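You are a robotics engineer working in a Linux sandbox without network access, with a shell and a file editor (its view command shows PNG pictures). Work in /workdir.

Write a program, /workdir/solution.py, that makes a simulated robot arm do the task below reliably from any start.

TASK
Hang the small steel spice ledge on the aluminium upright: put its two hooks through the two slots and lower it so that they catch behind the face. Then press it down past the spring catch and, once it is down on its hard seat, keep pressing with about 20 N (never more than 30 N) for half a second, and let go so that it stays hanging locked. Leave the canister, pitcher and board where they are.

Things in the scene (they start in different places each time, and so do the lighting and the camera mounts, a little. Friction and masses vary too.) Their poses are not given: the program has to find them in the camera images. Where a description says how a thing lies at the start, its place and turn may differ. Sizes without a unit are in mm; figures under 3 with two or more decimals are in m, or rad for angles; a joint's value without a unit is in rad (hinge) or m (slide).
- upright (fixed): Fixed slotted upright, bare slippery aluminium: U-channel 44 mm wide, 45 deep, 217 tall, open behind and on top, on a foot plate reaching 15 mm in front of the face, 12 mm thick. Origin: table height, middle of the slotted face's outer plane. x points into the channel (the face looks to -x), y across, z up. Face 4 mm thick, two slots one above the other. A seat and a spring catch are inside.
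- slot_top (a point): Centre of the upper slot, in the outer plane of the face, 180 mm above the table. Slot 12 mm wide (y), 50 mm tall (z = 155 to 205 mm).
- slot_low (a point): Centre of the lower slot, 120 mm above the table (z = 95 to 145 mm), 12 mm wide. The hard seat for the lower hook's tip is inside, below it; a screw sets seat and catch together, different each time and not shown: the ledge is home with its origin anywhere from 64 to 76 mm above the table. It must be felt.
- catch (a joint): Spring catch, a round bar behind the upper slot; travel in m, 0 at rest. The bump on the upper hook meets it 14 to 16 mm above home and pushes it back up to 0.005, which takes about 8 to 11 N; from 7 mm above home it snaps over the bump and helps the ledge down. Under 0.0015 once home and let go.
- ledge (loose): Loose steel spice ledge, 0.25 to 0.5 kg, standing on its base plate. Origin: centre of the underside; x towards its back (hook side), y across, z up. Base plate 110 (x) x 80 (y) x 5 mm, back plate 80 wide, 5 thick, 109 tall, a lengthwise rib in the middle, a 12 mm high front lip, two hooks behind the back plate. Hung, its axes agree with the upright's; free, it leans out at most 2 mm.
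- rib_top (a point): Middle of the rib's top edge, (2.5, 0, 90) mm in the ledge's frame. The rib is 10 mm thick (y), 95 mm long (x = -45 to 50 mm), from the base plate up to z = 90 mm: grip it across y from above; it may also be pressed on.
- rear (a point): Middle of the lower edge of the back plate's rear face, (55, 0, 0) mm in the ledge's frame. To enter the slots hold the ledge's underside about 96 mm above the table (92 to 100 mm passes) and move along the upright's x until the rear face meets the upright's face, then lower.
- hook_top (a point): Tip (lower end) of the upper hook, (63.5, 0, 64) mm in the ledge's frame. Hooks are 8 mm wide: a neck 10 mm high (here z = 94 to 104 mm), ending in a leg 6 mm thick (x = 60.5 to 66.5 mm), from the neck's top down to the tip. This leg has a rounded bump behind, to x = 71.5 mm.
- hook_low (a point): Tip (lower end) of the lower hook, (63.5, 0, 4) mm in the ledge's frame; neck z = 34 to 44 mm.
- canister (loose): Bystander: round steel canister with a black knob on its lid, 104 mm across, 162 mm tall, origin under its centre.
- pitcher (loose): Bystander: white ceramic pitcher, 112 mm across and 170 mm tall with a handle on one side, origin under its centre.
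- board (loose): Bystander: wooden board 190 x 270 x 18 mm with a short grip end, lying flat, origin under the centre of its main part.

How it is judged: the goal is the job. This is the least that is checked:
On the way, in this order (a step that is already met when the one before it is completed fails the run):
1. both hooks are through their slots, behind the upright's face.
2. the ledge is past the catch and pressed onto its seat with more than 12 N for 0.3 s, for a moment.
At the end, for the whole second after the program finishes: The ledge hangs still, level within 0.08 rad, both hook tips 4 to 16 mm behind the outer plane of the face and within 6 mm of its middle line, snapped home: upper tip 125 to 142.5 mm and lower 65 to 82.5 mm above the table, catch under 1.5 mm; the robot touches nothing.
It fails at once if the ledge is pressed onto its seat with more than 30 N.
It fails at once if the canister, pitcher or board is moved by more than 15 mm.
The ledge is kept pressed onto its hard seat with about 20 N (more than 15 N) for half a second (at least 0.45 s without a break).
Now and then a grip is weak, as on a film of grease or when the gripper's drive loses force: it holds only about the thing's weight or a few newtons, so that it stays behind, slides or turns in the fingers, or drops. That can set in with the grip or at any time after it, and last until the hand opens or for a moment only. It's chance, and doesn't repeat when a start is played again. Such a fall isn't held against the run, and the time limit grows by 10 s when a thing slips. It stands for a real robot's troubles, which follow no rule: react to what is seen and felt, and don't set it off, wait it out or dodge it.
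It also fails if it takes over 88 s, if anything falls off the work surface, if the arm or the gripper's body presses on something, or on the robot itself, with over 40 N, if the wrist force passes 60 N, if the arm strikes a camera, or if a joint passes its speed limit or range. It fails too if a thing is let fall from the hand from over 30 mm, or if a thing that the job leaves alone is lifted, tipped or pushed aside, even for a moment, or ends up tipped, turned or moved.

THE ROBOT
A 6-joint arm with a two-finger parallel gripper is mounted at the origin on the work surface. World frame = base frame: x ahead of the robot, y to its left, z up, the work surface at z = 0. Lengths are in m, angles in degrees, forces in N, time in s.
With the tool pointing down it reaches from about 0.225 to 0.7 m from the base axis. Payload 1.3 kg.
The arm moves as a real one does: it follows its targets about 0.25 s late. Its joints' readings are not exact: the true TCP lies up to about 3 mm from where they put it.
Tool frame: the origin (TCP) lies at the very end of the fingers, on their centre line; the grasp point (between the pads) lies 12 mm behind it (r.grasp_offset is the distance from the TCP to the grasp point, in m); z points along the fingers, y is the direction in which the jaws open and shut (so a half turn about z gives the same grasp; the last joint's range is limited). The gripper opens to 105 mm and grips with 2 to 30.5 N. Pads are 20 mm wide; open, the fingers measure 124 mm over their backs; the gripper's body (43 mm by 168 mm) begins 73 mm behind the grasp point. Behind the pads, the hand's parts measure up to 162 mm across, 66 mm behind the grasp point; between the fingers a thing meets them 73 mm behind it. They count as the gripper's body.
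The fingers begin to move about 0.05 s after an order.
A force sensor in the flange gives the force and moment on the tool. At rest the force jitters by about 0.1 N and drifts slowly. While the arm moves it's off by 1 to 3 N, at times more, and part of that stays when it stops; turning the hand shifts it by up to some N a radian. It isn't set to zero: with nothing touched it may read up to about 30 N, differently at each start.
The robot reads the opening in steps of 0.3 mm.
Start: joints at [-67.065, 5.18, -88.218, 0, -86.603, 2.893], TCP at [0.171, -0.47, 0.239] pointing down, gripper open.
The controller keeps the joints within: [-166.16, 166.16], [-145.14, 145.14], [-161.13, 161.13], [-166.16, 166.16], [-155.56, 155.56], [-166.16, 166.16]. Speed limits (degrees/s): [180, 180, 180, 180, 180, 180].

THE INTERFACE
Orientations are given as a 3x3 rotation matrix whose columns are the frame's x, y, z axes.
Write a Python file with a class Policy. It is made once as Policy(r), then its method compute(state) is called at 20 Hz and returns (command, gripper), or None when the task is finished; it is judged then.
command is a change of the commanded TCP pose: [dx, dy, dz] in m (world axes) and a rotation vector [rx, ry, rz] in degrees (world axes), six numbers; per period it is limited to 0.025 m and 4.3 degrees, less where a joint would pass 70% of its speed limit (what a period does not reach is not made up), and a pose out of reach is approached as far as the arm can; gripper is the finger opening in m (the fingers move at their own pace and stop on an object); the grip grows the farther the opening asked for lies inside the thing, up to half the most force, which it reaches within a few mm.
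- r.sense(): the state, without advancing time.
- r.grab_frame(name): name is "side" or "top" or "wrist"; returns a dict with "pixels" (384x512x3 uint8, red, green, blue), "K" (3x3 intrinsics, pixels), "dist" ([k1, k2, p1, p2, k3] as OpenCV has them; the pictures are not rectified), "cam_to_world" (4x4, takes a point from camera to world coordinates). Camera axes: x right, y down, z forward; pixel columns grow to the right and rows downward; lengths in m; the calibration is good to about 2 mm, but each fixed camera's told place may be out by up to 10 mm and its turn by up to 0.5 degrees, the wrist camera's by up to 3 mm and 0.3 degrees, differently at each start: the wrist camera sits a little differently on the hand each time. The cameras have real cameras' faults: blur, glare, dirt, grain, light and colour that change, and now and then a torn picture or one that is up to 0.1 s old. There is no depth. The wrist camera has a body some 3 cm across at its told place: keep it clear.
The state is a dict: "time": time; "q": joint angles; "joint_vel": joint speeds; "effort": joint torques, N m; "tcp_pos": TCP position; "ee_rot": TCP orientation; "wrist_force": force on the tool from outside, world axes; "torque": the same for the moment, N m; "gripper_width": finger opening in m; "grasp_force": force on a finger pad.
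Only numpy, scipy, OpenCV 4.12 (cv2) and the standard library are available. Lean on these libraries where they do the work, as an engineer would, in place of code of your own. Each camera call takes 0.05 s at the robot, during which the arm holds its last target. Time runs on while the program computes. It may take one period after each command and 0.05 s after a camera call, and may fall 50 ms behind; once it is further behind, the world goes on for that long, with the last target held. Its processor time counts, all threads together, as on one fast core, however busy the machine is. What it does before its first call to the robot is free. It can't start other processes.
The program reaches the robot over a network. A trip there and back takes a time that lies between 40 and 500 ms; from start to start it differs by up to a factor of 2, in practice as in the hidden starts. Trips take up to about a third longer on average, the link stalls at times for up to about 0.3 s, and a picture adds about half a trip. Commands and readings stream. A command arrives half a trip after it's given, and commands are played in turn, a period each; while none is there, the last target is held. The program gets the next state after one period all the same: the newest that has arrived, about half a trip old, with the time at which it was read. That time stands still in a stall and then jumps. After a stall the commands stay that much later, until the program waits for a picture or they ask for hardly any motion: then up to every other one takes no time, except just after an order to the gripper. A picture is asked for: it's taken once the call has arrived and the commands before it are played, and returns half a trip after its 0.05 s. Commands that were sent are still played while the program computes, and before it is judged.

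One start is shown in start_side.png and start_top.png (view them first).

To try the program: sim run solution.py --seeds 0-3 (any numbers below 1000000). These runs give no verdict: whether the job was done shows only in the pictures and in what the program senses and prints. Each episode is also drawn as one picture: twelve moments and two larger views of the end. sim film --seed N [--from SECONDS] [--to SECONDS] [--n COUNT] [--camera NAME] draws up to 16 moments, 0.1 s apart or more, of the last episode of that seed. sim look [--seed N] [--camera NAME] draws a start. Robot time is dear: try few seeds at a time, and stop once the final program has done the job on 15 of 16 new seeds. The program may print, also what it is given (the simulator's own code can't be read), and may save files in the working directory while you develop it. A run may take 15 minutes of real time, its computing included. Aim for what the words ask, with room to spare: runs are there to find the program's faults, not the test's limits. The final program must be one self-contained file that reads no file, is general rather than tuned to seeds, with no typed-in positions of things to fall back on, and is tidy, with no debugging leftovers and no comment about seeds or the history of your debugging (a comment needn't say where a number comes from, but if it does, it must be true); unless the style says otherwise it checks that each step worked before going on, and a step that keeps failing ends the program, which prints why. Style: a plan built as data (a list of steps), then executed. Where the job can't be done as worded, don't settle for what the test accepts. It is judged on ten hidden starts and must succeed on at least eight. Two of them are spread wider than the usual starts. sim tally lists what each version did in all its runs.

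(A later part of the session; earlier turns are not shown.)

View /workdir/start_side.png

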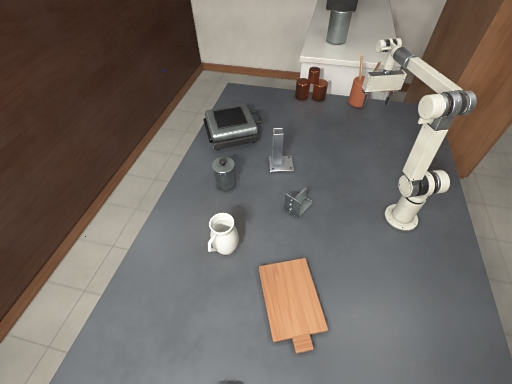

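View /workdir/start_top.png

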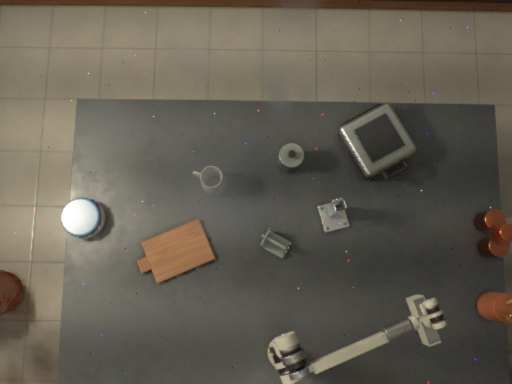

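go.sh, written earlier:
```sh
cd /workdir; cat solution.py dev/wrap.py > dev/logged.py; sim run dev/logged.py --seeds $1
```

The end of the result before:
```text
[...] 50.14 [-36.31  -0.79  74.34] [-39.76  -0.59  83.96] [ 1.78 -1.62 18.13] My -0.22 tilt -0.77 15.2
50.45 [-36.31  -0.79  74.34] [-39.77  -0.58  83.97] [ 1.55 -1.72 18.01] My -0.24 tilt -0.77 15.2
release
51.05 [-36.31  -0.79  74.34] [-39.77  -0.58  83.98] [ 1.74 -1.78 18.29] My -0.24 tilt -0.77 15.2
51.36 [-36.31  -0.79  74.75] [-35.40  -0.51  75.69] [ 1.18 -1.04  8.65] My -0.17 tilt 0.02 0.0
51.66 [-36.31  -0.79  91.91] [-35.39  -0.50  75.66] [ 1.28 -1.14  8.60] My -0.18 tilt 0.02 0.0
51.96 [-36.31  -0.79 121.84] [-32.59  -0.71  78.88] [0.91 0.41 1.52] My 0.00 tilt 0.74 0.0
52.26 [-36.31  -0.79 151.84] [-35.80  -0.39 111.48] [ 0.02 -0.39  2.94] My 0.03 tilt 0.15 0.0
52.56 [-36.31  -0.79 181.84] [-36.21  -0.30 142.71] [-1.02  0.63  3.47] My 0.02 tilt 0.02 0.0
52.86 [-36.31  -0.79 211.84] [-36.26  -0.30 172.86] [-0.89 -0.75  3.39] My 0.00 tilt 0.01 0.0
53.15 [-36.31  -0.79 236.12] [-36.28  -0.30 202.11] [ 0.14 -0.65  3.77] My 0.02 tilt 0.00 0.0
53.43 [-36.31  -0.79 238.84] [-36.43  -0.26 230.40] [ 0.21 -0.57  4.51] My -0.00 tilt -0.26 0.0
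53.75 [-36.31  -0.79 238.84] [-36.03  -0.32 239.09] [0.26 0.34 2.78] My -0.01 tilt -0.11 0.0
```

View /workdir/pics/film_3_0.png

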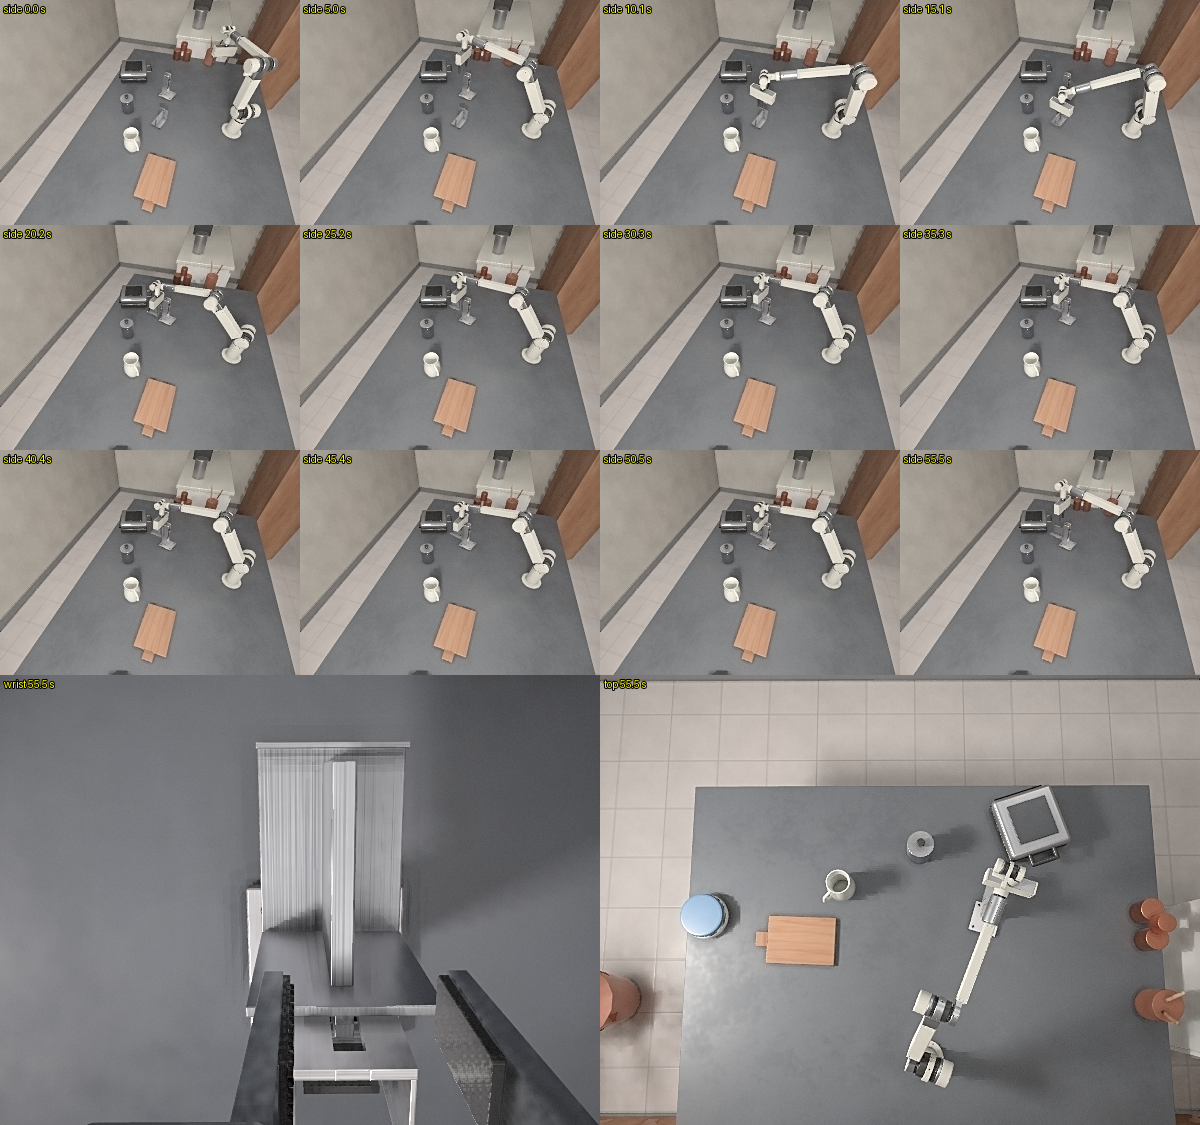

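```bash
cd /workdir; cat > dev/jq.py <<'E'
import sys;sys.path.insert(0,'.')
from solution import *
import pickle
np.set_printoptions(precision=2,suppress=True,linewidth=170,floatmode='fixed')
L=pickle.load(open(sys.argv[1],'rb'))
i0=[k for n,k in L['marks'] if n=='insert'][0];z=L['ticks'][i0][0]
def ik(p):
    r=np.sqrt(p[0]**2+p[1]**2-.025**2)-.0013;h=p[2]+.285-.225;a,b=.3279,.4696
    e=np.arccos((r*r+h*h-a*a-b*b)/2/a/b);s=np.arctan2(r,h)-np.arctan2(b*np.sin(e),a+b*np.cos(e))
    return np.degrees([s,-e,s+e-np.pi])
o=ik(z['tcp_pos'])-z['q'][[1,2,4]]
for s,t in L['ticks'][i0-70::10]:
    F=s['wrist_force']-z['wrist_force'];u=t[:2]/np.linalg.norm(t[:2])
    print('%.2f'%s['time'],s['q'][[1,2,4]],'err',ik(t)-o-s['q'][[1,2,4]],'eff',s['effort'][[1,2,4]],np.array([F[:2]@u,F[2]]))
E
python3 dev/jq.py data/r305239.pkl
```

```text
19.82 [ 50.24 -53.33 -76.42] err [-0.02 -0.07  0.03] eff [-24.87   7.60   0.48] [0.20 0.20]
20.53 [ 50.18 -53.41 -76.40] err [-0.80  0.93 -1.75] eff [-25.48   8.11  -0.08] [0.59 0.11]
21.03 [ 48.79 -51.96 -79.27] err [-1.26  2.55 -3.80] eff [-24.84  11.67  -0.52] [-0.40 -0.67]
21.52 [ 47.41 -49.27 -83.26] err [-0.39 -0.11 -0.35] eff [-24.15  11.42  -0.47] [-0.76 -0.45]
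22.02 [ 46.25 -50.32 -83.28] err [-1.15 -1.94  0.64] eff [-24.80   7.68   0.48] [-0.11  0.09]
22.53 [ 45.09 -52.25 -82.64] err [ 0.02 -0.00 -0.00] eff [-24.27   7.78   0.47] [0.36 0.03]
23.25 [ 45.03 -52.36 -82.62] err [-0.35 -0.53  0.19] eff [-24.47   7.68   0.49] [0.11 0.22]
23.75 [ 44.66 -52.93 -82.42] err [-0.03 -0.04  0.01] eff [-24.19   7.76   0.47] [0.00 0.00]
24.06 [ 44.62 -52.99 -82.39] err [-0.42 -0.62  0.20] eff [-24.33   7.69   0.47] [ 0.44 -0.42]
24.74 [ 44.25 -53.55 -82.21] err [-0.47 -0.69  0.22] eff [-24.22   7.71   0.47] [-0.08  0.28]
25.24 [ 43.83 -54.17 -82.00] err [-0.48 -0.70  0.22] eff [-24.11   7.72   0.47] [ 0.49 -0.00]
25.75 [ 43.41 -54.81 -81.79] err [-0.47 -0.69  0.22] eff [-24.04   7.72   0.47] [0.22 0.86]
26.24 [ 42.99 -55.42 -81.59] err [-0.47 -0.69  0.22] eff [-23.96   7.71   0.47] [0.15 0.48]
26.75 [ 42.57 -56.04 -81.39] err [-0.46 -0.68  0.21] eff [-23.88   7.71   0.47] [ 0.43 -0.25]
27.25 [ 42.16 -56.65 -81.20] err [-0.46 -0.67  0.21] eff [-23.80   7.71   0.46] [ 0.78 -0.54]
27.74 [ 41.76 -57.24 -81.00] err [-0.47 -0.68  0.21] eff [-23.73   7.70   0.48] [ 0.28 -0.21]
28.24 [ 41.35 -57.84 -80.81] err [-0.46 -0.67  0.21] eff [-23.65   7.69   0.48] [-0.07 -0.36]
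28.74 [ 40.95 -58.43 -80.63] err [-0.46 -0.67  0.20] eff [-23.56   7.69   0.48] [0.29 0.08]
29.24 [ 40.57 -58.99 -80.45] err [-0.48 -0.69  0.21] eff [-23.49   7.68   0.47] [ 0.48 -0.14]
29.75 [ 40.16 -59.58 -80.26] err [-0.47 -0.67  0.20] eff [-23.40   7.67   0.47] [ 0.42 -0.27]
30.15 [ 39.85 -59.94 -80.00] err [-0.39 -0.65  0.04] eff [-23.48   6.25  -0.83] [ 5.92 -0.48]
30.75 [ 39.46 -60.34 -79.64] err [ 0.00 -0.25 -0.32] eff [-23.24   5.02  -1.97] [10.34 -1.09]
31.24 [ 39.44 -60.37 -79.62] err [ 0.02 -0.23 -0.34] eff [-23.28   4.97  -2.01] [10.79 -1.17]
31.74 [ 39.44 -60.37 -79.62] err [ 0.04 -0.25 -0.30] eff [-23.29   4.96  -2.01] [10.80 -1.09]
32.25 [ 39.44 -60.37 -79.61] err [ 0.07 -0.32 -0.19] eff [-22.81   4.64  -1.70] [9.69 0.16]
32.75 [ 39.43 -60.44 -79.52] err [ 0.11 -0.32 -0.18] eff [-22.01   4.60  -1.54] [9.10 1.53]
33.24 [ 39.43 -60.52 -79.42] err [ 0.15 -0.32 -0.16] eff [-21.30   4.65  -1.49] [8.71 1.41]
33.74 [ 39.43 -60.60 -79.32] err [ 0.18 -0.31 -0.16] eff [-20.55   4.71  -1.45] [8.19 0.86]
34.24 [ 39.43 -60.67 -79.22] err [ 0.22 -0.31 -0.15] eff [-19.81   4.76  -1.40] [8.23 1.38]
34.73 [ 39.43 -60.74 -79.13] err [ 0.26 -0.31 -0.14] eff [-19.12   4.80  -1.37] [8.12 1.68]
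35.24 [ 39.43 -60.83 -79.02] err [ 0.30 -0.29 -0.14] eff [-18.30   4.87  -1.32] [8.07 1.38]
35.75 [ 39.43 -60.91 -78.92] err [ 0.33 -0.28 -0.13] eff [-17.51   4.94  -1.27] [7.67 0.91]
36.25 [ 39.43 -60.98 -78.82] err [ 0.37 -0.28 -0.13] eff [-16.73   4.99  -1.23] [7.73 1.55]
36.75 [ 39.43 -61.06 -78.72] err [ 0.41 -0.27 -0.12] eff [-15.95   5.06  -1.19] [6.88 1.21]
37.25 [ 39.43 -61.13 -78.62] err [ 0.45 -0.26 -0.11] eff [-15.16   5.13  -1.14] [7.31 1.32]
37.75 [ 39.43 -61.21 -78.52] err [ 0.49 -0.25 -0.10] eff [-14.36   5.19  -1.09] [7.43 1.45]
38.24 [ 39.43 -61.28 -78.42] err [ 0.53 -0.24 -0.09] eff [-13.57   5.25  -1.04] [7.34 1.52]
38.75 [ 39.43 -61.36 -78.32] err [ 0.57 -0.24 -0.09] eff [-12.75   5.31  -1.00] [7.10 0.84]
39.25 [ 39.43 -61.43 -78.22] err [ 0.61 -0.23 -0.08] eff [-11.93   5.39  -0.95] [6.24 1.04]
39.73 [ 39.48 -61.50 -78.12] err [ 0.60 -0.23 -0.08] eff [-12.22   5.37  -0.95] [6.39 1.48]
40.24 [ 39.52 -61.56 -78.02] err [ 0.60 -0.23 -0.08] eff [-12.20   5.38  -0.94] [6.23 1.06]
40.75 [ 39.52 -61.59 -77.97] err [ 0.64 -0.26 -0.02] eff [-10.95   4.98  -0.56] [4.88 3.06]
41.25 [ 39.67 -61.61 -77.83] err [ 0.54 -0.31 -0.05] eff [-10.12   3.96  -0.93] [5.90 4.09]
41.75 [ 39.71 -61.66 -77.72] err [ 0.54 -0.33 -0.06] eff [-9.99  3.80 -0.96] [5.84 4.19]
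42.25 [ 39.70 -61.69 -77.67] err [ 0.59 -0.36  0.00] eff [-9.14  3.55 -0.58] [5.01 5.78]
42.75 [ 39.77 -61.68 -77.66] err [ 0.57 -0.43  0.09] eff [-5.16  1.52 -0.15] [ 2.99 11.62]
43.24 [ 39.80 -61.74 -77.56] err [ 0.57 -0.43  0.10] eff [-5.65  1.70 -0.18] [ 2.90 11.62]
43.75 [ 39.97 -61.88 -77.31] err [ 0.45 -0.35 -0.04] eff [-7.83  2.34 -1.06] [5.07 7.65]
44.24 [ 40.11 -62.01 -77.09] err [ 0.35 -0.29 -0.16] eff [-9.76  2.90 -1.83] [8.97 3.72]
44.73 [ 40.27 -62.14 -76.85] err [ 0.24 -0.22 -0.30] eff [-11.90   3.51  -2.68] [11.33 -0.45]
45.25 [ 40.44 -62.28 -76.59] err [ 0.11 -0.14 -0.45] eff [-14.37   4.20  -3.62] [14.95 -5.02]
45.74 [ 40.44 -62.30 -76.56] err [ 0.15 -0.18 -0.37] eff [-13.25   3.70  -3.08] [12.83 -2.20]
46.25 [ 40.44 -62.31 -76.55] err [ 0.20 -0.23 -0.29] eff [-12.33   3.30  -2.55] [10.91  0.32]
46.75 [ 40.44 -62.32 -76.53] err [ 0.25 -0.27 -0.20] eff [-11.42   2.89  -2.00] [8.98 2.81]
47.25 [ 40.43 -62.33 -76.51] err [ 0.30 -0.32 -0.11] eff [-10.49   2.48  -1.47] [6.70 5.61]
47.74 [ 40.42 -62.35 -76.50] err [ 0.35 -0.36 -0.03] eff [-9.57  2.09 -0.93] [4.79 8.31]
48.24 [ 40.41 -62.36 -76.48] err [ 0.41 -0.41  0.06] eff [-7.82  1.31 -0.49] [ 3.20 11.57]
48.74 [ 40.41 -62.37 -76.46] err [ 0.46 -0.45  0.15] eff [-6.87  0.91  0.06] [ 1.26 13.97]
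49.25 [ 40.40 -62.39 -76.45] err [ 0.50 -0.48  0.22] eff [-5.91  0.52  0.62] [-0.94 16.73]
49.75 [ 40.40 -62.39 -76.43] err [ 0.50 -0.48  0.20] eff [-5.45  0.31  0.94] [-1.86 18.26]
50.25 [ 40.40 -62.39 -76.44] err [ 0.50 -0.48  0.21] eff [-5.45  0.30  0.95] [-1.81 18.13]
51.05 [ 40.40 -62.39 -76.44] err [ 0.50 -0.48  0.21] eff [-5.45  0.30  0.96] [-1.93 18.29]
51.56 [ 40.70 -63.00 -76.33] err [-0.19  0.64 -0.81] eff [-7.82  5.62  0.76] [-1.60  8.68]
52.06 [ 40.39 -61.93 -78.32] err [-1.63  3.08 -4.08] eff [-22.08  10.42  -0.53] [-0.75  2.60]
52.56 [ 38.51 -57.87 -83.63] err [-0.62  3.90 -4.51] eff [-20.77  10.30  -0.51] [1.08 3.47]
53.06 [ 37.87 -52.67 -89.46] err [ 0.23  4.93 -4.70] eff [-20.57  10.40  -0.51] [-0.04  3.58]
53.56 [ 37.88 -47.19 -94.59] err [ 0.38  0.71 -0.68] eff [-9.67  9.49 -0.46] [0.63 2.77]
```

```bash
cd /workdir; python3 - <<'E'
s=open('solution.py').read()
def rep(a,b):
    global s
    assert s.count(a)==1,a
    s=s.replace(a,b)
def between(a,b,new):
    global s
    i=s.index(a);j=s.index(b,i);s=s[:i]+new+s[j:]
rep("PRESS_FORCE, PRESS_TIME = 20.0, 0.6\nGOOD_FIT = 0.42\n","""HOOK_TIPS = np.array([(63.5, 0, 64), (63.5, 0, 4)]) * MM
FACE_FORCE = 5.0                # keeps the back plate against the face
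# Forces are zeroed with the ledge in the hand, so they include its weight. The sprung catch
# adds about 5 N that the wrist cannot feel, which makes a little over 20 N on the seat.
SEAT_FORCE, PRESS_TIME = 16.5, 0.55
STIFF_CATCH_FORCE = 22.0
GOOD_FIT = 0.36
""")
rep("OVERHEAD = 0.24 ","STIFFNESS = 3.5 / MM            # of the hand against something hard, N/m, rounded up\nOVERHEAD = 0.24 ")
between("    def score(self","    def search",'''    def score(self, shape, T):
        """Agreement of the upright or of the level edges in the picture, whichever is worse."""
        _, uv, normal, weight = self.edges(shape, T)
        steep = np.abs(normal.real) > np.abs(normal.imag)
        return min(self.match(uv[part], normal[part], weight[part], 1.0)[0] for part in (steep, ~steep))

''')
rep("def wrap(angle):",'''def lean_of(T):
    """How far the frame's x axis points upward, in degrees."""
    return np.degrees(np.arcsin(T[2, 0]))


def wrap(angle):''')
between("def fit_standing","# ---------------------------------------------------------------- planning",'''def fit_standing(view, shape, coarse, guesses, reach, tilt=0.3):
    """Fit a thing below the hand to a wrist picture; (score, pose)."""
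    fits = view.search(coarse, guesses, 2.5, reach, 3)[:8]
    fits = view.search(coarse, [T for _, T in fits], 1.5, 6, 1)[:4]
    return best_of([view.refine(shape, T, (20, 20, 3, tilt, tilt, 10)) for _, T in fits])


def fit_close(view, expected, offsets, blur, spread):
    """Fit the ledge between the fingers, from a grid of offsets (x, y, z in mm, pitch in degrees)."""
    pads = np.array([GRIP_X, 0, GRIP_Z + 12 * MM])
    guesses = [nudged(expected, np.array([x * MM, y * MM, z * MM, 0, np.radians(pitch), 0]), pads)
               for x, y, z, pitch in itertools.product(*offsets)]
    guesses.sort(key=lambda T: -view.match(*view.edges(LEDGE_COARSE, T)[1:], blur)[0])
    return best_of([view.refine(LEDGE, T, spread, (14, 9, 6, 4, 3)) for T in guesses[:5]])


def fit_new_grip(view, expected):
    """The ledge's turn is known, as it rests on the table; its place is known to a few mm."""
    near = np.arange(-6, 6.1, 1.5)
    return fit_close(view, expected, (near, near, (-3, 0, 3), [0]), 2.5, (5, 3, 3, 0.2, 0.4, 0.4))


def fit_old_grip(view, expected):
    """Once gripped, the ledge can only have slid and turned in the plane of its rib."""
    spread = (5, 0.3, 5, 0.1, 3, 0.1)
    best = fit_close(view, expected, [[0]] * 4, 2.5, spread)
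    if best[0] < 0.55:
        drops = (6, 3, 0, -3, -6, -10, -14, -18, -23, -28, -34, -41, -49, -58)
        offsets = range(-12, 13, 3), [0], drops, range(-12, 13, 3)
        best = best_of([best, fit_close(view, expected, offsets, 4.0, spread)])
    return best


''')
rep('''        self.zero = state["wrist_force"]
        self.target = self.hand

    def update(self, state):
        self.state = state
        if state["time"] > self.recent[-1]["time"]:
            self.recent = self.recent[-9:] + [state]
''','''        self.zero = np.zeros(3)             # of the force sensor, in tool axes
        self.target = self.hand
        self.sent = [self.target]           # every target so far
        self.stalled = 0                    # periods since the last new reading
        self.picture_times = []             # a measure of the link's delay

    def update(self, state):
        self.state = state
        self.stalled += 1
        if state["time"] > self.recent[-1]["time"]:
            self.recent, self.stalled = self.recent[-9:] + [state], 0
''')
between("    def force(self","    def wait(",'''    def force(self, samples=2):
        return np.mean([s["wrist_force"] - s["ee_rot"] @ self.zero for s in self.recent[-samples:]], 0)

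    def tare(self):
        self.zero = self.zero + self.state["ee_rot"].T @ self.force(4)

    def step(self, change=(0, 0, 0, 0), tilt=(0, 0)):
        self.target = self.target + change
        self.sent.append(self.target)
        return np.r_[change[:3], tilt, change[3]].astype(float), self.opening

''')
between("    def look(self","# --------------------------------------------------------------------- job",'''    def look(self):
        """A wrist picture, with the fingers marked as hiding what lies behind them."""
        asked = self.robot.sense()["time"]
        frame = self.robot.grab_frame("wrist")
        self.update(self.robot.sense())
        self.picture_times.append(self.state["time"] - asked)
        view = View([frame])
        aside = self.state["gripper_width"] / 2 + 5 * MM
        view.occluders = [(FINGER, self.tool @ pose(y=side * aside)) for side in (-1, 1)]
        return view

    @property
    def delay(self):
        """Time from giving a command to reading its full effect."""
        return 0.35 + np.clip(np.median(self.picture_times), 0.15, 0.8)

    def towards_force(self, direction, force):
        """The next small move to press with a force, counting the moves not felt yet."""
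        unfelt = (self.target - self.sent[-round(self.delay / PERIOD) - self.stalled - 1])[:3]
        missing = (force + self.force() @ direction) / STIFFNESS - unfelt @ direction
        return np.r_[direction, 0] * np.clip(0.25 * missing, -0.5 * MM, 0.5 * MM)


''')
rep("        self.upright = self.ledge = self.board = self.held = None\n","        self.upright = self.ledge = self.board = None\n        self.held = self.gripped = None     # the ledge in the tool frame: now, and when gripped\n")
rep("        self.measured = False\n","")
rep("self.aside = arm.target.copy()      # the start, where","self.start = arm.target             # where")
rep("self.aside[:3]","self.start[:3]");rep("go_overhead(self.aside)","go_overhead(self.start)")
rep("        hooks = np.array([63.5, 0, 50]) * MM\n","        hooks = HOOK_TIPS[0]\n")
rep('''        yield from self.arm.move(self.arm.at_height(OVERHEAD), speed=0.2)
        self.arm.opening = WIDE''','''        if self.arm.target[2] < OVERHEAD - 0.01:
            yield from self.arm.move(self.arm.at_height(OVERHEAD), speed=0.2)
        self.arm.opening = WIDE''')
between("        for reach in (45, 150):","    def choose_grip",'''        reaches, tilt = (45, 45, 150), 0.3
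        if self.held is not None:
            # A dropped ledge may stand with its back on the foot plate.
            propped = np.radians([0, 0, 0, 0, -5, 0])
            guesses += [nudged(T, propped, np.array([-55 * MM, 0, 0])) for T in guesses]
            reaches, tilt = (45, 150), 3
        for reach in reaches:
            score, T = fit_standing(self.arm.look(), LEDGE, LEDGE_COARSE, guesses, reach, tilt)
            if score > GOOD_FIT:
                self.ledge = T if T[2, 2] < np.cos(np.radians(2.5)) else pose(*T[:2, 3], 0, yaw_of(T))
                return
        raise StepFailed("the ledge is not seen standing under the hand")

''')
between("    def watch_force","class Policy",'''    def watch_force(self, limit=12):
        if np.linalg.norm(self.arm.force()) > limit:
            raise StepFailed("the hand met something")

    def has_rib(self):
        return 7 * MM < self.arm.state["gripper_width"] < 13 * MM

    def watch_grip(self):
        self.watch_force(18)
        if not self.has_rib():
            raise StepFailed("the rib is not between the fingers")
        if max(s["grasp_force"] for s in self.arm.recent[-3:]) < 6:
            raise StepFailed("the grip has lost its force")

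    def see_held(self, fit):
        """Update the ledge's pose in the hand from a picture; whether it was seen."""
        for _ in range(2):
            view = self.arm.look()
            score, T = fit(view, self.arm.tool @ self.held)
            if score > GOOD_FIT:
                self.held = np.linalg.inv(self.arm.tool) @ T
                return True
        return False

    def slipped(self):
        change = np.linalg.inv(self.gripped) @ self.held
        return np.linalg.norm(change[:3, 3]) > 4 * MM or abs(lean_of(change)) > 1.5

    def hooks_through(self):
        return apply(self.ledge_on_upright(), HOOK_TIPS)[:, 0].min() > 4 * MM

    def check_held(self):
        yield from self.arm.settle()
        self.watch_grip()
        for _ in range(2):
            if not self.see_held(fit_old_grip):
                raise StepFailed("the ledge is not seen in the hand")
            if not self.slipped():
                return
        raise StepFailed("the ledge has slipped in the fingers")

    def reach_down(self):
        arm = self.arm
        grip, aside = self.choose_grip()
        self.held = np.linalg.inv(pose(*hand_state(self.ledge @ grip)) @ DOWN) @ self.ledge
        hand = hand_state(self.ledge @ pose(y=aside) @ grip)
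        arm.opening = AJAR + 2 * abs(aside)
        yield from arm.move(np.r_[hand[:2], OVERHEAD, hand[3]])
        yield from arm.move(np.r_[hand[:2], 0.12, hand[3]], speed=0.2)
        yield from arm.settle(MM)
        arm.tare()
        yield from arm.move(hand, speed=0.08, watch=self.watch_force)
        yield from arm.settle()
        self.watch_force()

    def grip(self):
        yield from self.arm.set_fingers(SHUT)
        self.watch_grip()
        if not self.see_held(fit_new_grip):
            raise StepFailed("the ledge is not seen in the hand")
        self.gripped = self.held

    def lift(self):
        yield from self.arm.move(self.arm.at_height(GRIP_Z + CARRY_Z), speed=0.06)
        yield from self.check_held()

    def carry(self):
        """Bring the ledge to the front of the upright; if it is held backwards or aslant, regrip."""
        arm = self.arm
        backwards = self.held[0, 0] > 0
        stage = hand_state(self.upright @ pose(STAGE_X + GRIP_X, 0, ENTRY_Z + GRIP_Z, 180) @ DOWN)
        stage = reachable(stage)
        path = self.floor_plan(self.held).route(arm.target, stage, backwards)
        if path is None and not backwards:
            yield from arm.move(arm.at_height(GRIP_Z + HIGH_CARRY_Z), speed=0.15, watch=self.watch_grip)
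            path = self.floor_plan(self.held, False).route(arm.target, stage)
        if path is None:
            raise StepFailed("there is no way to the front of the upright")
        yield from arm.follow(path, 0.14, self.watch_grip)
        if backwards or abs(lean_of(self.held)) > 2:
            return "set down"

    def line_up(self):
        arm = self.arm
        yield from arm.move(self.hand_for(STAGE_X, ENTRY_Z), speed=0.08, watch=self.watch_grip)
        yield from self.check_held()
        aside = (0, 2, -2, 4, -4)[self.misses % 5] * MM
        goal = self.hand_for(CLEAR_X, ENTRY_Z, aside)
        for _ in range(3):
            yield from arm.true_up()
            yield from arm.move(goal, speed=0.04, watch=self.watch_grip)
            yield from arm.settle()
            if (abs(arm.hand - reachable(goal))[:3] < (0.7 * MM, 0.7 * MM, MM)).all():
                return
        raise StepFailed("the hand does not come to the slots")

    def insert(self):
        """Slide the hooks in until the back plate is felt against the face."""
        arm, inward = self.arm, self.upright[:3, 0]
        arm.tare()
        flush = arm.target + np.r_[inward, 0] * (HUNG_X - CLEAR_X)
        with contextlib.suppress(StepFailed):
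            yield from arm.move(flush, speed=5 * MM / arm.delay, watch=lambda: self.watch_force(6))
        for _ in range(round(5 / PERIOD)):
            if (-arm.force(4) @ inward > FACE_FORCE - 1.5
                    or (arm.target - flush)[:3] @ inward > 5 * MM):
                break
            yield arm.step(arm.towards_force(inward, FACE_FORCE + 2))
        if not (self.see_held(fit_old_grip) and self.hooks_through()):
            raise StepFailed("the hooks did not go through the slots")

    def bear_down(self, force, until):
        """Press down with a force, leaning on the face, until a condition holds."""
        arm, inward, start = self.arm, self.upright[:3, 0], self.arm.target
        for _ in range(round(25 / PERIOD)):
            if until():
                return
            if arm.hand[2] < HOME_Z[0] - 2 * MM:
                break
            lean = 0.3 * arm.towards_force(inward, FACE_FORCE)
            if abs((arm.target + lean - start)[:3] @ inward) > 3 * MM:
                lean = 0
            yield arm.step(arm.towards_force(np.array([0, 0, -1.0]), force) + lean)
        raise StepFailed("no seat was felt")

    def ease_off(self):
        yield from self.arm.move(0.4 * self.arm.target + 0.6 * self.arm.hand, speed=0.03)

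    def press(self):
        """Press the ledge past the catch, and hold it on whatever stops it: that must be the seat."""
        arm, felt = self.arm, []

        def stopped():
            felt.append((arm.state["time"], arm.hand[2], arm.force()[2]))
            time, height, force = np.transpose(felt)
            late = time >= time[-1] - PRESS_TIME
            return not late.all() and force[late].min() > SEAT_FORCE - 1.5 and np.ptp(height[late]) < 0.3 * MM

        for _ in range(2):
            yield from self.bear_down(SEAT_FORCE, stopped)
            stop = arm.hand[2]
            travel = next(height for _, height, force in felt if force > 7) - stop
            yield from self.ease_off()
            if not (self.see_held(fit_old_grip) and self.hooks_through()):
                raise StepFailed("the hooks have come out")
            # Near the top of home's range, only the travel past the catch tells seat from catch.
            margin = 3 * MM if travel > 9 * MM else -MM
            if self.ledge_on_upright()[2, 3] < HOME_Z[1] + margin:
                return
            give_up = arm.state["time"] + 5
            yield from self.bear_down(STIFF_CATCH_FORCE,
                                      lambda: arm.hand[2] < stop - 2 * MM or arm.state["time"] > give_up)
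        raise StepFailed("the ledge sticks above its seat")

    def let_go(self):
        self.ledge = self.arm.tool @ self.held
        yield from self.arm.set_fingers(AJAR)
        if self.arm.state["gripper_width"] < 20 * MM:
            raise StepFailed("the fingers did not open")
        yield from self.arm.move(self.arm.at_height(self.ledge[2, 3] + 0.125), speed=0.12)
        yield from self.go_overhead(self.arm.at_height(OVERHEAD))

    def inspect(self):
        for _ in range(3):
            score, T = fit_standing(self.arm.look(), LEDGE, LEDGE_COARSE, [self.ledge], 12, 2)
            x, y, z = apply(np.linalg.inv(self.upright) @ T, HOOK_TIPS).T
            if score > GOOD_FIT and x.min() > 3 * MM and abs(y).max() < 6 * MM and z[1] < 84 * MM:
                return
            yield self.arm.step()
        raise StepFailed("the ledge is not seen hanging at home")

    def back_out(self):
        """Take a fresh grip if the ledge already hangs; otherwise draw it away from the face."""
        arm = self.arm
        yield from arm.move(arm.hand, speed=0.03)
        if self.hooks_through() and self.ledge_on_upright()[2, 3] < 88 * MM:
            yield from arm.set_fingers(AJAR)
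            yield from arm.set_fingers(SHUT)
            return "press"
        if self.hooks_through():
            yield from arm.move(self.hand_for(HUNG_X, ENTRY_Z), speed=0.02)
        depth = apply(np.linalg.inv(self.upright), arm.target[:3])[0] - STAGE_X - GRIP_X
        yield from arm.move(arm.target - depth * np.r_[self.upright[:3, 0], 0], speed=0.03,
                            watch=lambda: self.watch_force(35))
        yield from self.check_held()
        self.misses += 1
        return "line up"

    def set_down(self):
        """Stand the ledge on the table and open; grip again at once if it is still at hand."""
        arm = self.arm
        yield from arm.settle(MM)
        seen = self.has_rib() and self.see_held(fit_old_grip)
        if self.has_rib():
            drop = apply(arm.tool @ self.held, LEDGE.points)[:, 2].min() if seen else np.inf
            floor = max(GRIP_Z, arm.target[2] - drop)
            arm.tare()
            with contextlib.suppress(StepFailed):
                if seen and drop > 0.035:
                    yield from arm.move(arm.at_height(floor + 0.02), speed=0.08, watch=self.watch_force)
                yield from arm.move(arm.at_height(floor), speed=0.025, watch=lambda: self.watch_force(8))
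            yield from arm.settle(MM)
        T = arm.tool @ self.held
        self.ledge = pose(*T[:2, 3], 0, yaw_of(T))
        yield from arm.set_fingers(AJAR)
        self.held = np.linalg.inv(arm.tool) @ self.ledge
        if not (seen and self.held[0, 0] < 0 and self.see_held(fit_new_grip)):
            return "measure ledge"
        T = arm.tool @ self.held
        self.held = np.linalg.inv(pose(GRIP_X, 0, GRIP_Z, 180) @ DOWN)
        yield from arm.move(hand_state(pose(*T[:2, 3], 0, yaw_of(T)) @ np.linalg.inv(self.held)), speed=0.06)
        yield from arm.settle()
        arm.tare()
        return "grip"


# -------------------------------------------------------------------- plan

# An action may return the name of the step to go on with; otherwise the next one follows.
Step = collections.namedtuple("Step", "name action on_failure tries")

PLAN = [
    Step("survey", Job.survey, "survey", 3),
    Step("measure upright", Job.measure_upright, "survey", 3),
    Step("measure ledge", Job.measure_ledge, "survey", 3),
    Step("reach down", Job.reach_down, "measure ledge", 3),
    Step("grip", Job.grip, "set down", 4),
    Step("lift", Job.lift, "set down", 4),
    Step("carry", Job.carry, "set down", 4),
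    Step("check grip", Job.check_held, "set down", 4),
    Step("line up", Job.line_up, "set down", 4),
    Step("insert", Job.insert, "back out", 5),
    Step("press", Job.press, "back out", 3),
    Step("let go", Job.let_go, "let go", 2),
    Step("inspect", Job.inspect, "inspect", 1),
]
RECOVERY = [
    Step("back out", Job.back_out, "set down", 4),
    Step("set down", Job.set_down, "set down", 1),
]


def execute(job):
    steps = {step.name: step for step in PLAN + RECOVERY}
    following = {a.name: b.name for a, b in zip(PLAN, PLAN[1:])}
    failures = collections.Counter()
    name = PLAN[0].name
    while name:
        step = steps[name]
        try:
            name = (yield from step.action(job)) or following.get(name)
        except StepFailed as why:
            failures[name] += 1
            if failures[name] >= step.tries:
                print(f"Giving up at '{name}': {why}.")
                return
            print(f"'{name}' failed: {why}; going on with '{step.on_failure}'.")
            name = step.on_failure
    print("The ledge hangs locked on the upright.")


''')
rep("execute(PLAN, Job(self.arm))","execute(Job(self.arm))")
rep("import collections\n","import collections\nimport contextlib\n")
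open('solution.py','w').write(s)
w=open('dev/wrap.py').read()
w=w.replace("name=='fit_in_hand'","name!='fit_standing'").replace("_wrapfit('fit_in_hand')","_wrapfit('fit_new_grip');_wrapfit('fit_old_grip')").replace("'w %.1f g %.1f'%(","'d %.2f w %.1f g %.1f'%(job.arm.delay if job.arm.picture_times else 0,")
w=w.replace("c is None or len(LOG['ticks'])==200","len(LOG['ticks'])==200")
open('dev/wrap.py','w').write(w)
E
bash dev/go.sh 1-3
```

```text
seed 1: ran (39.52 s, 1.45 s of it while the program computed)
  peaks (forces smoothed over 0.04 s; joint_speed as a share of its limit): {'wrist_N': 18.39, 'joint_speed': 0.51}
  printed:
    0.0 survey F [ 0.63 -5.41 -2.28] d 0.00 w 105.1 g 0.0 
          fit_standing 0.62 [537.32 -88.42  -0.98] [-164.63   -0.07   -0.01] cpu 0.11
          fit_standing 0.63 [537.04 -88.02  -2.37] [-161.33    0.24   -0.17] cpu 0.12
          fit_standing 0.62 [537.08 -87.94  -2.31] [-161.42    0.25   -0.2 ] cpu 0.10
    5.0 measure upright F [ 1.72  3.79 -2.73] d 0.57 w 105.1 g 0.0 
          fit_standing 0.80 [504.19  93.53  -0.41] [-141.45    0.16    0.02] cpu 0.15
    7.6 measure ledge F [ 2.03 -4.4  -2.21] d 0.57 w 105.1 g 0.0 
    data/r281897.pkl
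    13.6 reach down F [0.17 0.   0.75] d 0.57 w 40.1 g 0.0 [ -27.46 -183.28    2.55] [19.91 -0.   -0.02]
          fit_new_grip 0.81 [ 10.29   1.69 -12.86] [-179.96    0.13   -0.37] cpu 0.14
    14.5 grip F [0.13 0.02 0.45] d 0.57 w 10.0 g 15.3 [ -23.47 -183.52    0.54] [19.98  0.13 -0.35]
          fit_old_grip 0.76 [ 10.43   1.77 -12.76] [-179.98    0.16   -0.44] cpu 0.02
    16.5 lift F [-1.16 -0.51 -4.41] d 0.57 w 10.0 g 15.2 [ -23.35 -183.85   28.49] [19.94  0.14 -0.47]
    18.4 carry F [-0.41 -1.4  -4.13] d 0.57 w 10.0 g 15.2 [-96.02 -16.58  28.52] [ 0.48  0.14 -0.46]
          fit_old_grip 0.75 [ 10.5    1.88 -12.8 ] [-179.96    0.16   -0.49] cpu 0.02
    19.4 check grip F [-0.25 -1.75 -4.42] d 0.57 w 10.0 g 15.2 [-84.41  -2.21  28.53] [ 0.03  0.14 -0.51]
          fit_old_grip 0.74 [ 10.58   1.84 -12.96] [-179.97    0.24   -0.5 ] cpu 0.02
    22.9 line up F [-0.05 -0.76 -3.84] d 0.58 w 10.0 g 15.2 [-76.59  -0.75  96.42] [ 0.    0.26 -0.51]
          fit_old_grip 0.75 [ 10.53   1.76 -13.09] [179.99   0.04  -0.51] cpu 0.02
    26.1 insert F [ 5.01  1.43 -0.97] d 0.57 w 10.0 g 15.3 [-57.16  -0.68  97.18] [-0.02  0.26 -0.44]
          fit_old_grip 0.77 [ 10.34   1.44 -13.21] [179.78  -0.48  -0.53] cpu 0.02
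    34.7 press F [-1.24  1.46 18.65] d 0.58 w 10.0 g 15.4 [-56.63   0.71  66.91] [-0.3  -0.27 -0.44]
    37.9 let go F [-0.45 -0.36  3.41] d 0.58 w 105.1 g 0.0 [-55.67   0.11 228.94] [-0.27 -0.49 -0.55]
          fit_standing 0.74 [591.05 -73.37  63.41] [-164.96    0.13   -0.44] cpu 0.03
    38.1 inspect F [-0.56 -0.32  3.28] d 0.58 w 105.1 g 0.0 [-55.69   0.12 229.02] [-0.27 -0.48 -0.55]
    The ledge hangs locked on the upright.
seed 2: ran (43.56 s, 1.32 s of it while the program computed)
  peaks (forces smoothed over 0.04 s; joint_speed as a share of its limit): {'wrist_N': 17.44, 'joint_speed': 0.39}
  printed:
    0.0 survey F [-0.23 -1.74 -7.65] d 0.00 w 105.1 g 0.0 
          fit_standing 0.73 [ 631.37 -175.13   -1.49] [165.59  -0.11   0.17] cpu 0.09
          fit_standing 0.72 [ 631.39 -175.12   -1.21] [165.61  -0.15   0.16] cpu 0.09
    5.0 measure upright F [ 0.22  0.25 -6.66] d 0.59 w 105.1 g 0.0 
          fit_standing 0.80 [480.4  197.25  -1.21] [-119.5     0.04    0.24] cpu 0.14
    8.1 measure ledge F [-2.97  1.05 -7.88] d 0.58 w 105.1 g 0.0 
    data/r296670.pkl
    13.1 reach down F [0.15 0.13 0.31] d 0.58 w 40.1 g 0.0 [ 239.3  -323.04    1.58] [74.93  0.02  0.  ]
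          fit_new_grip 0.78 [ 13.41  -0.99 -14.04] [179.91   0.46   0.3 ] cpu 0.14
    14.0 grip F [-0.67  0.77  1.49] d 0.58 w 10.0 g 15.2 [ 238.46 -322.24   -1.71] [74.83  0.51  0.3 ]
          fit_old_grip 0.78 [ 13.45  -1.   -13.83] [179.92   0.52   0.33] cpu 0.02
    16.0 lift F [ 0.17  0.79 -4.42] d 0.58 w 10.0 g 15.2 [ 238.43 -321.99   26.51] [74.86  0.52  0.33]
    20.6 carry F [ 0.31 -1.93 -5.92] d 0.58 w 10.0 g 15.2 [-107.08  -12.25   22.26] [11.4   0.29  0.27]
          fit_old_grip 0.73 [ 13.14  -0.49 -16.24] [179.9    0.5    0.14] cpu 0.02
    21.7 check grip F [-0.18 -3.04 -5.02] d 0.58 w 10.0 g 15.2 [-87.01   0.06  24.11] [-0.06  0.51  0.13]
          fit_old_grip 0.66 [ 13.16  -0.29 -16.23] [179.87   0.51   0.05] cpu 0.02
    25.3 line up F [-0.02 -3.23 -4.76] d 0.58 w 10.0 g 15.2 [-76.71  -0.31  96.7 ] [0.04 0.53 0.06]
          fit_old_grip 0.71 [ 13.08  -0.11 -16.03] [179.87   0.33   0.02] cpu 0.02
    29.5 insert F [ 4.61 -1.4  -0.23] d 0.58 w 10.0 g 15.3 [-54.99  -0.66  97.56] [0.05 0.53 0.01]
          fit_old_grip 0.77 [ 12.7   -0.26 -16.61] [179.92  -0.8    0.03] cpu 0.02
    38.7 press F [ 3.15 -0.25 14.47] d 0.58 w 10.0 g 15.3 [-54.99  -0.41  69.31] [ 0.08 -0.48  0.04]
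    41.9 let go F [-0.74  0.04  4.08] d 0.58 w 105.1 g 0.0 [-53.79  -0.77 224.68] [ 0.11 -0.81  0.02]
          fit_standing 0.72 [ 685.75 -188.61   67.59] [165.99  -0.31   0.11] cpu 0.03
    42.1 inspect F [-0.75  0.16  4.11] d 0.58 w 105.1 g 0.0 [-53.82  -0.75 224.76] [ 0.11 -0.8   0.02]
    The ledge hangs locked on the upright.
seed 3: ran (43.93 s, 1.37 s of it while the program computed)
  peaks (forces smoothed over 0.04 s; joint_speed as a share of its limit): {'wrist_N': 16.87, 'joint_speed': 0.41}
  printed:
    0.0 survey F [2.61 0.25 0.76] d 0.00 w 105.1 g 0.0 
          fit_standing 0.68 [ 642.7  -206.27   -0.01] [-177.28   -0.11   -0.02] cpu 0.10
          fit_standing 0.70 [ 642.7  -206.26   -0.02] [-177.28   -0.11   -0.01] cpu 0.10
    5.0 measure upright F [-0.48  0.26  0.79] d 0.61 w 105.1 g 0.0 
          fit_standing 0.81 [540.72  65.5   -0.98] [-81.34   0.02   0.11] cpu 0.15
    7.9 measure ledge F [-0.55 -2.59 -0.17] d 0.61 w 105.1 g 0.0 
    data/r310286.pkl
    13.1 reach down F [ 0.54 -0.   -0.03] d 0.61 w 40.1 g 0.0 [  89.2  -276.58    0.23] [95.96  0.01  0.01]
          fit_new_grip 0.85 [ 14.88  -0.52 -12.73] [179.91   0.06  -0.48] cpu 0.14
    14.0 grip F [0.19 0.11 0.65] d 0.61 w 10.0 g 15.2 [  88.79 -277.5    -1.72] [95.86  0.08 -0.47]
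          fit_old_grip 0.85 [ 14.97  -0.41 -12.65] [179.9    0.1   -0.52] cpu 0.02
    16.1 lift F [ 1.24 -0.18 -4.4 ] d 0.62 w 10.0 g 15.2 [  89.01 -277.57   26.33] [95.85  0.11 -0.52]
    19.7 carry F [ 3.45 -0.17 -3.36] d 0.62 w 10.0 g 15.2 [-104.02  -10.4    21.56] [ 9.62 -0.17 -0.65]
          fit_old_grip 0.69 [ 14.48   0.01 -11.54] [179.96   0.09  -0.22] cpu 0.02
    20.8 check grip F [ 2.49 -0.87 -4.35] d 0.62 w 10.0 g 15.2 [-88.45  -0.22  27.5 ] [-0.01  0.09 -0.22]
          fit_old_grip 0.68 [ 14.37   0.14 -10.96] [179.95  -0.04  -0.16] cpu 0.02
    24.4 line up F [ 2.57 -0.61 -3.94] d 0.62 w 10.0 g 15.2 [-76.18  -0.25  96.1 ] [ 0.02 -0.03 -0.15]
          fit_old_grip 0.68 [ 14.31   0.1  -10.48] [179.94  -0.19  -0.09] cpu 0.02
    28.7 insert F [ 6.25 -0.55 -0.92] d 0.61 w 10.0 g 15.2 [-54.99  -0.52  97.5 ] [ 0.05  0.06 -0.04]
          fit_old_grip 0.63 [ 15.19   0.03 -11.15] [179.97  -0.42  -0.07] cpu 0.02
    38.9 press F [ 1.77  2.11 15.84] d 0.62 w 10.0 g 15.3 [-56.11  -0.17  63.53] [ 0.02 -0.15 -0.08]
    42.2 let go F [-0.19 -1.16  3.71] d 0.62 w 105.1 g 0.0 [-55.15  -0.23 228.79] [ 0.03 -0.43 -0.07]
          fit_standing 0.83 [ 699.07 -203.31   62.15] [-176.86    0.29   -0.  ] cpu 0.03
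    42.5 inspect F [-0.1  -1.11  3.54] d 0.61 w 105.1 g 0.0 [-55.17  -0.22 228.89] [ 0.03 -0.42 -0.07]
    The ledge hangs locked on the upright.
seed 1 drawn, picture: /workdir/pics/film_6_1.png
seed 2 drawn, picture: /workdir/pics/film_6_2.png
seed 3 drawn, picture: /workdir/pics/film_6_3.png
3 run
```

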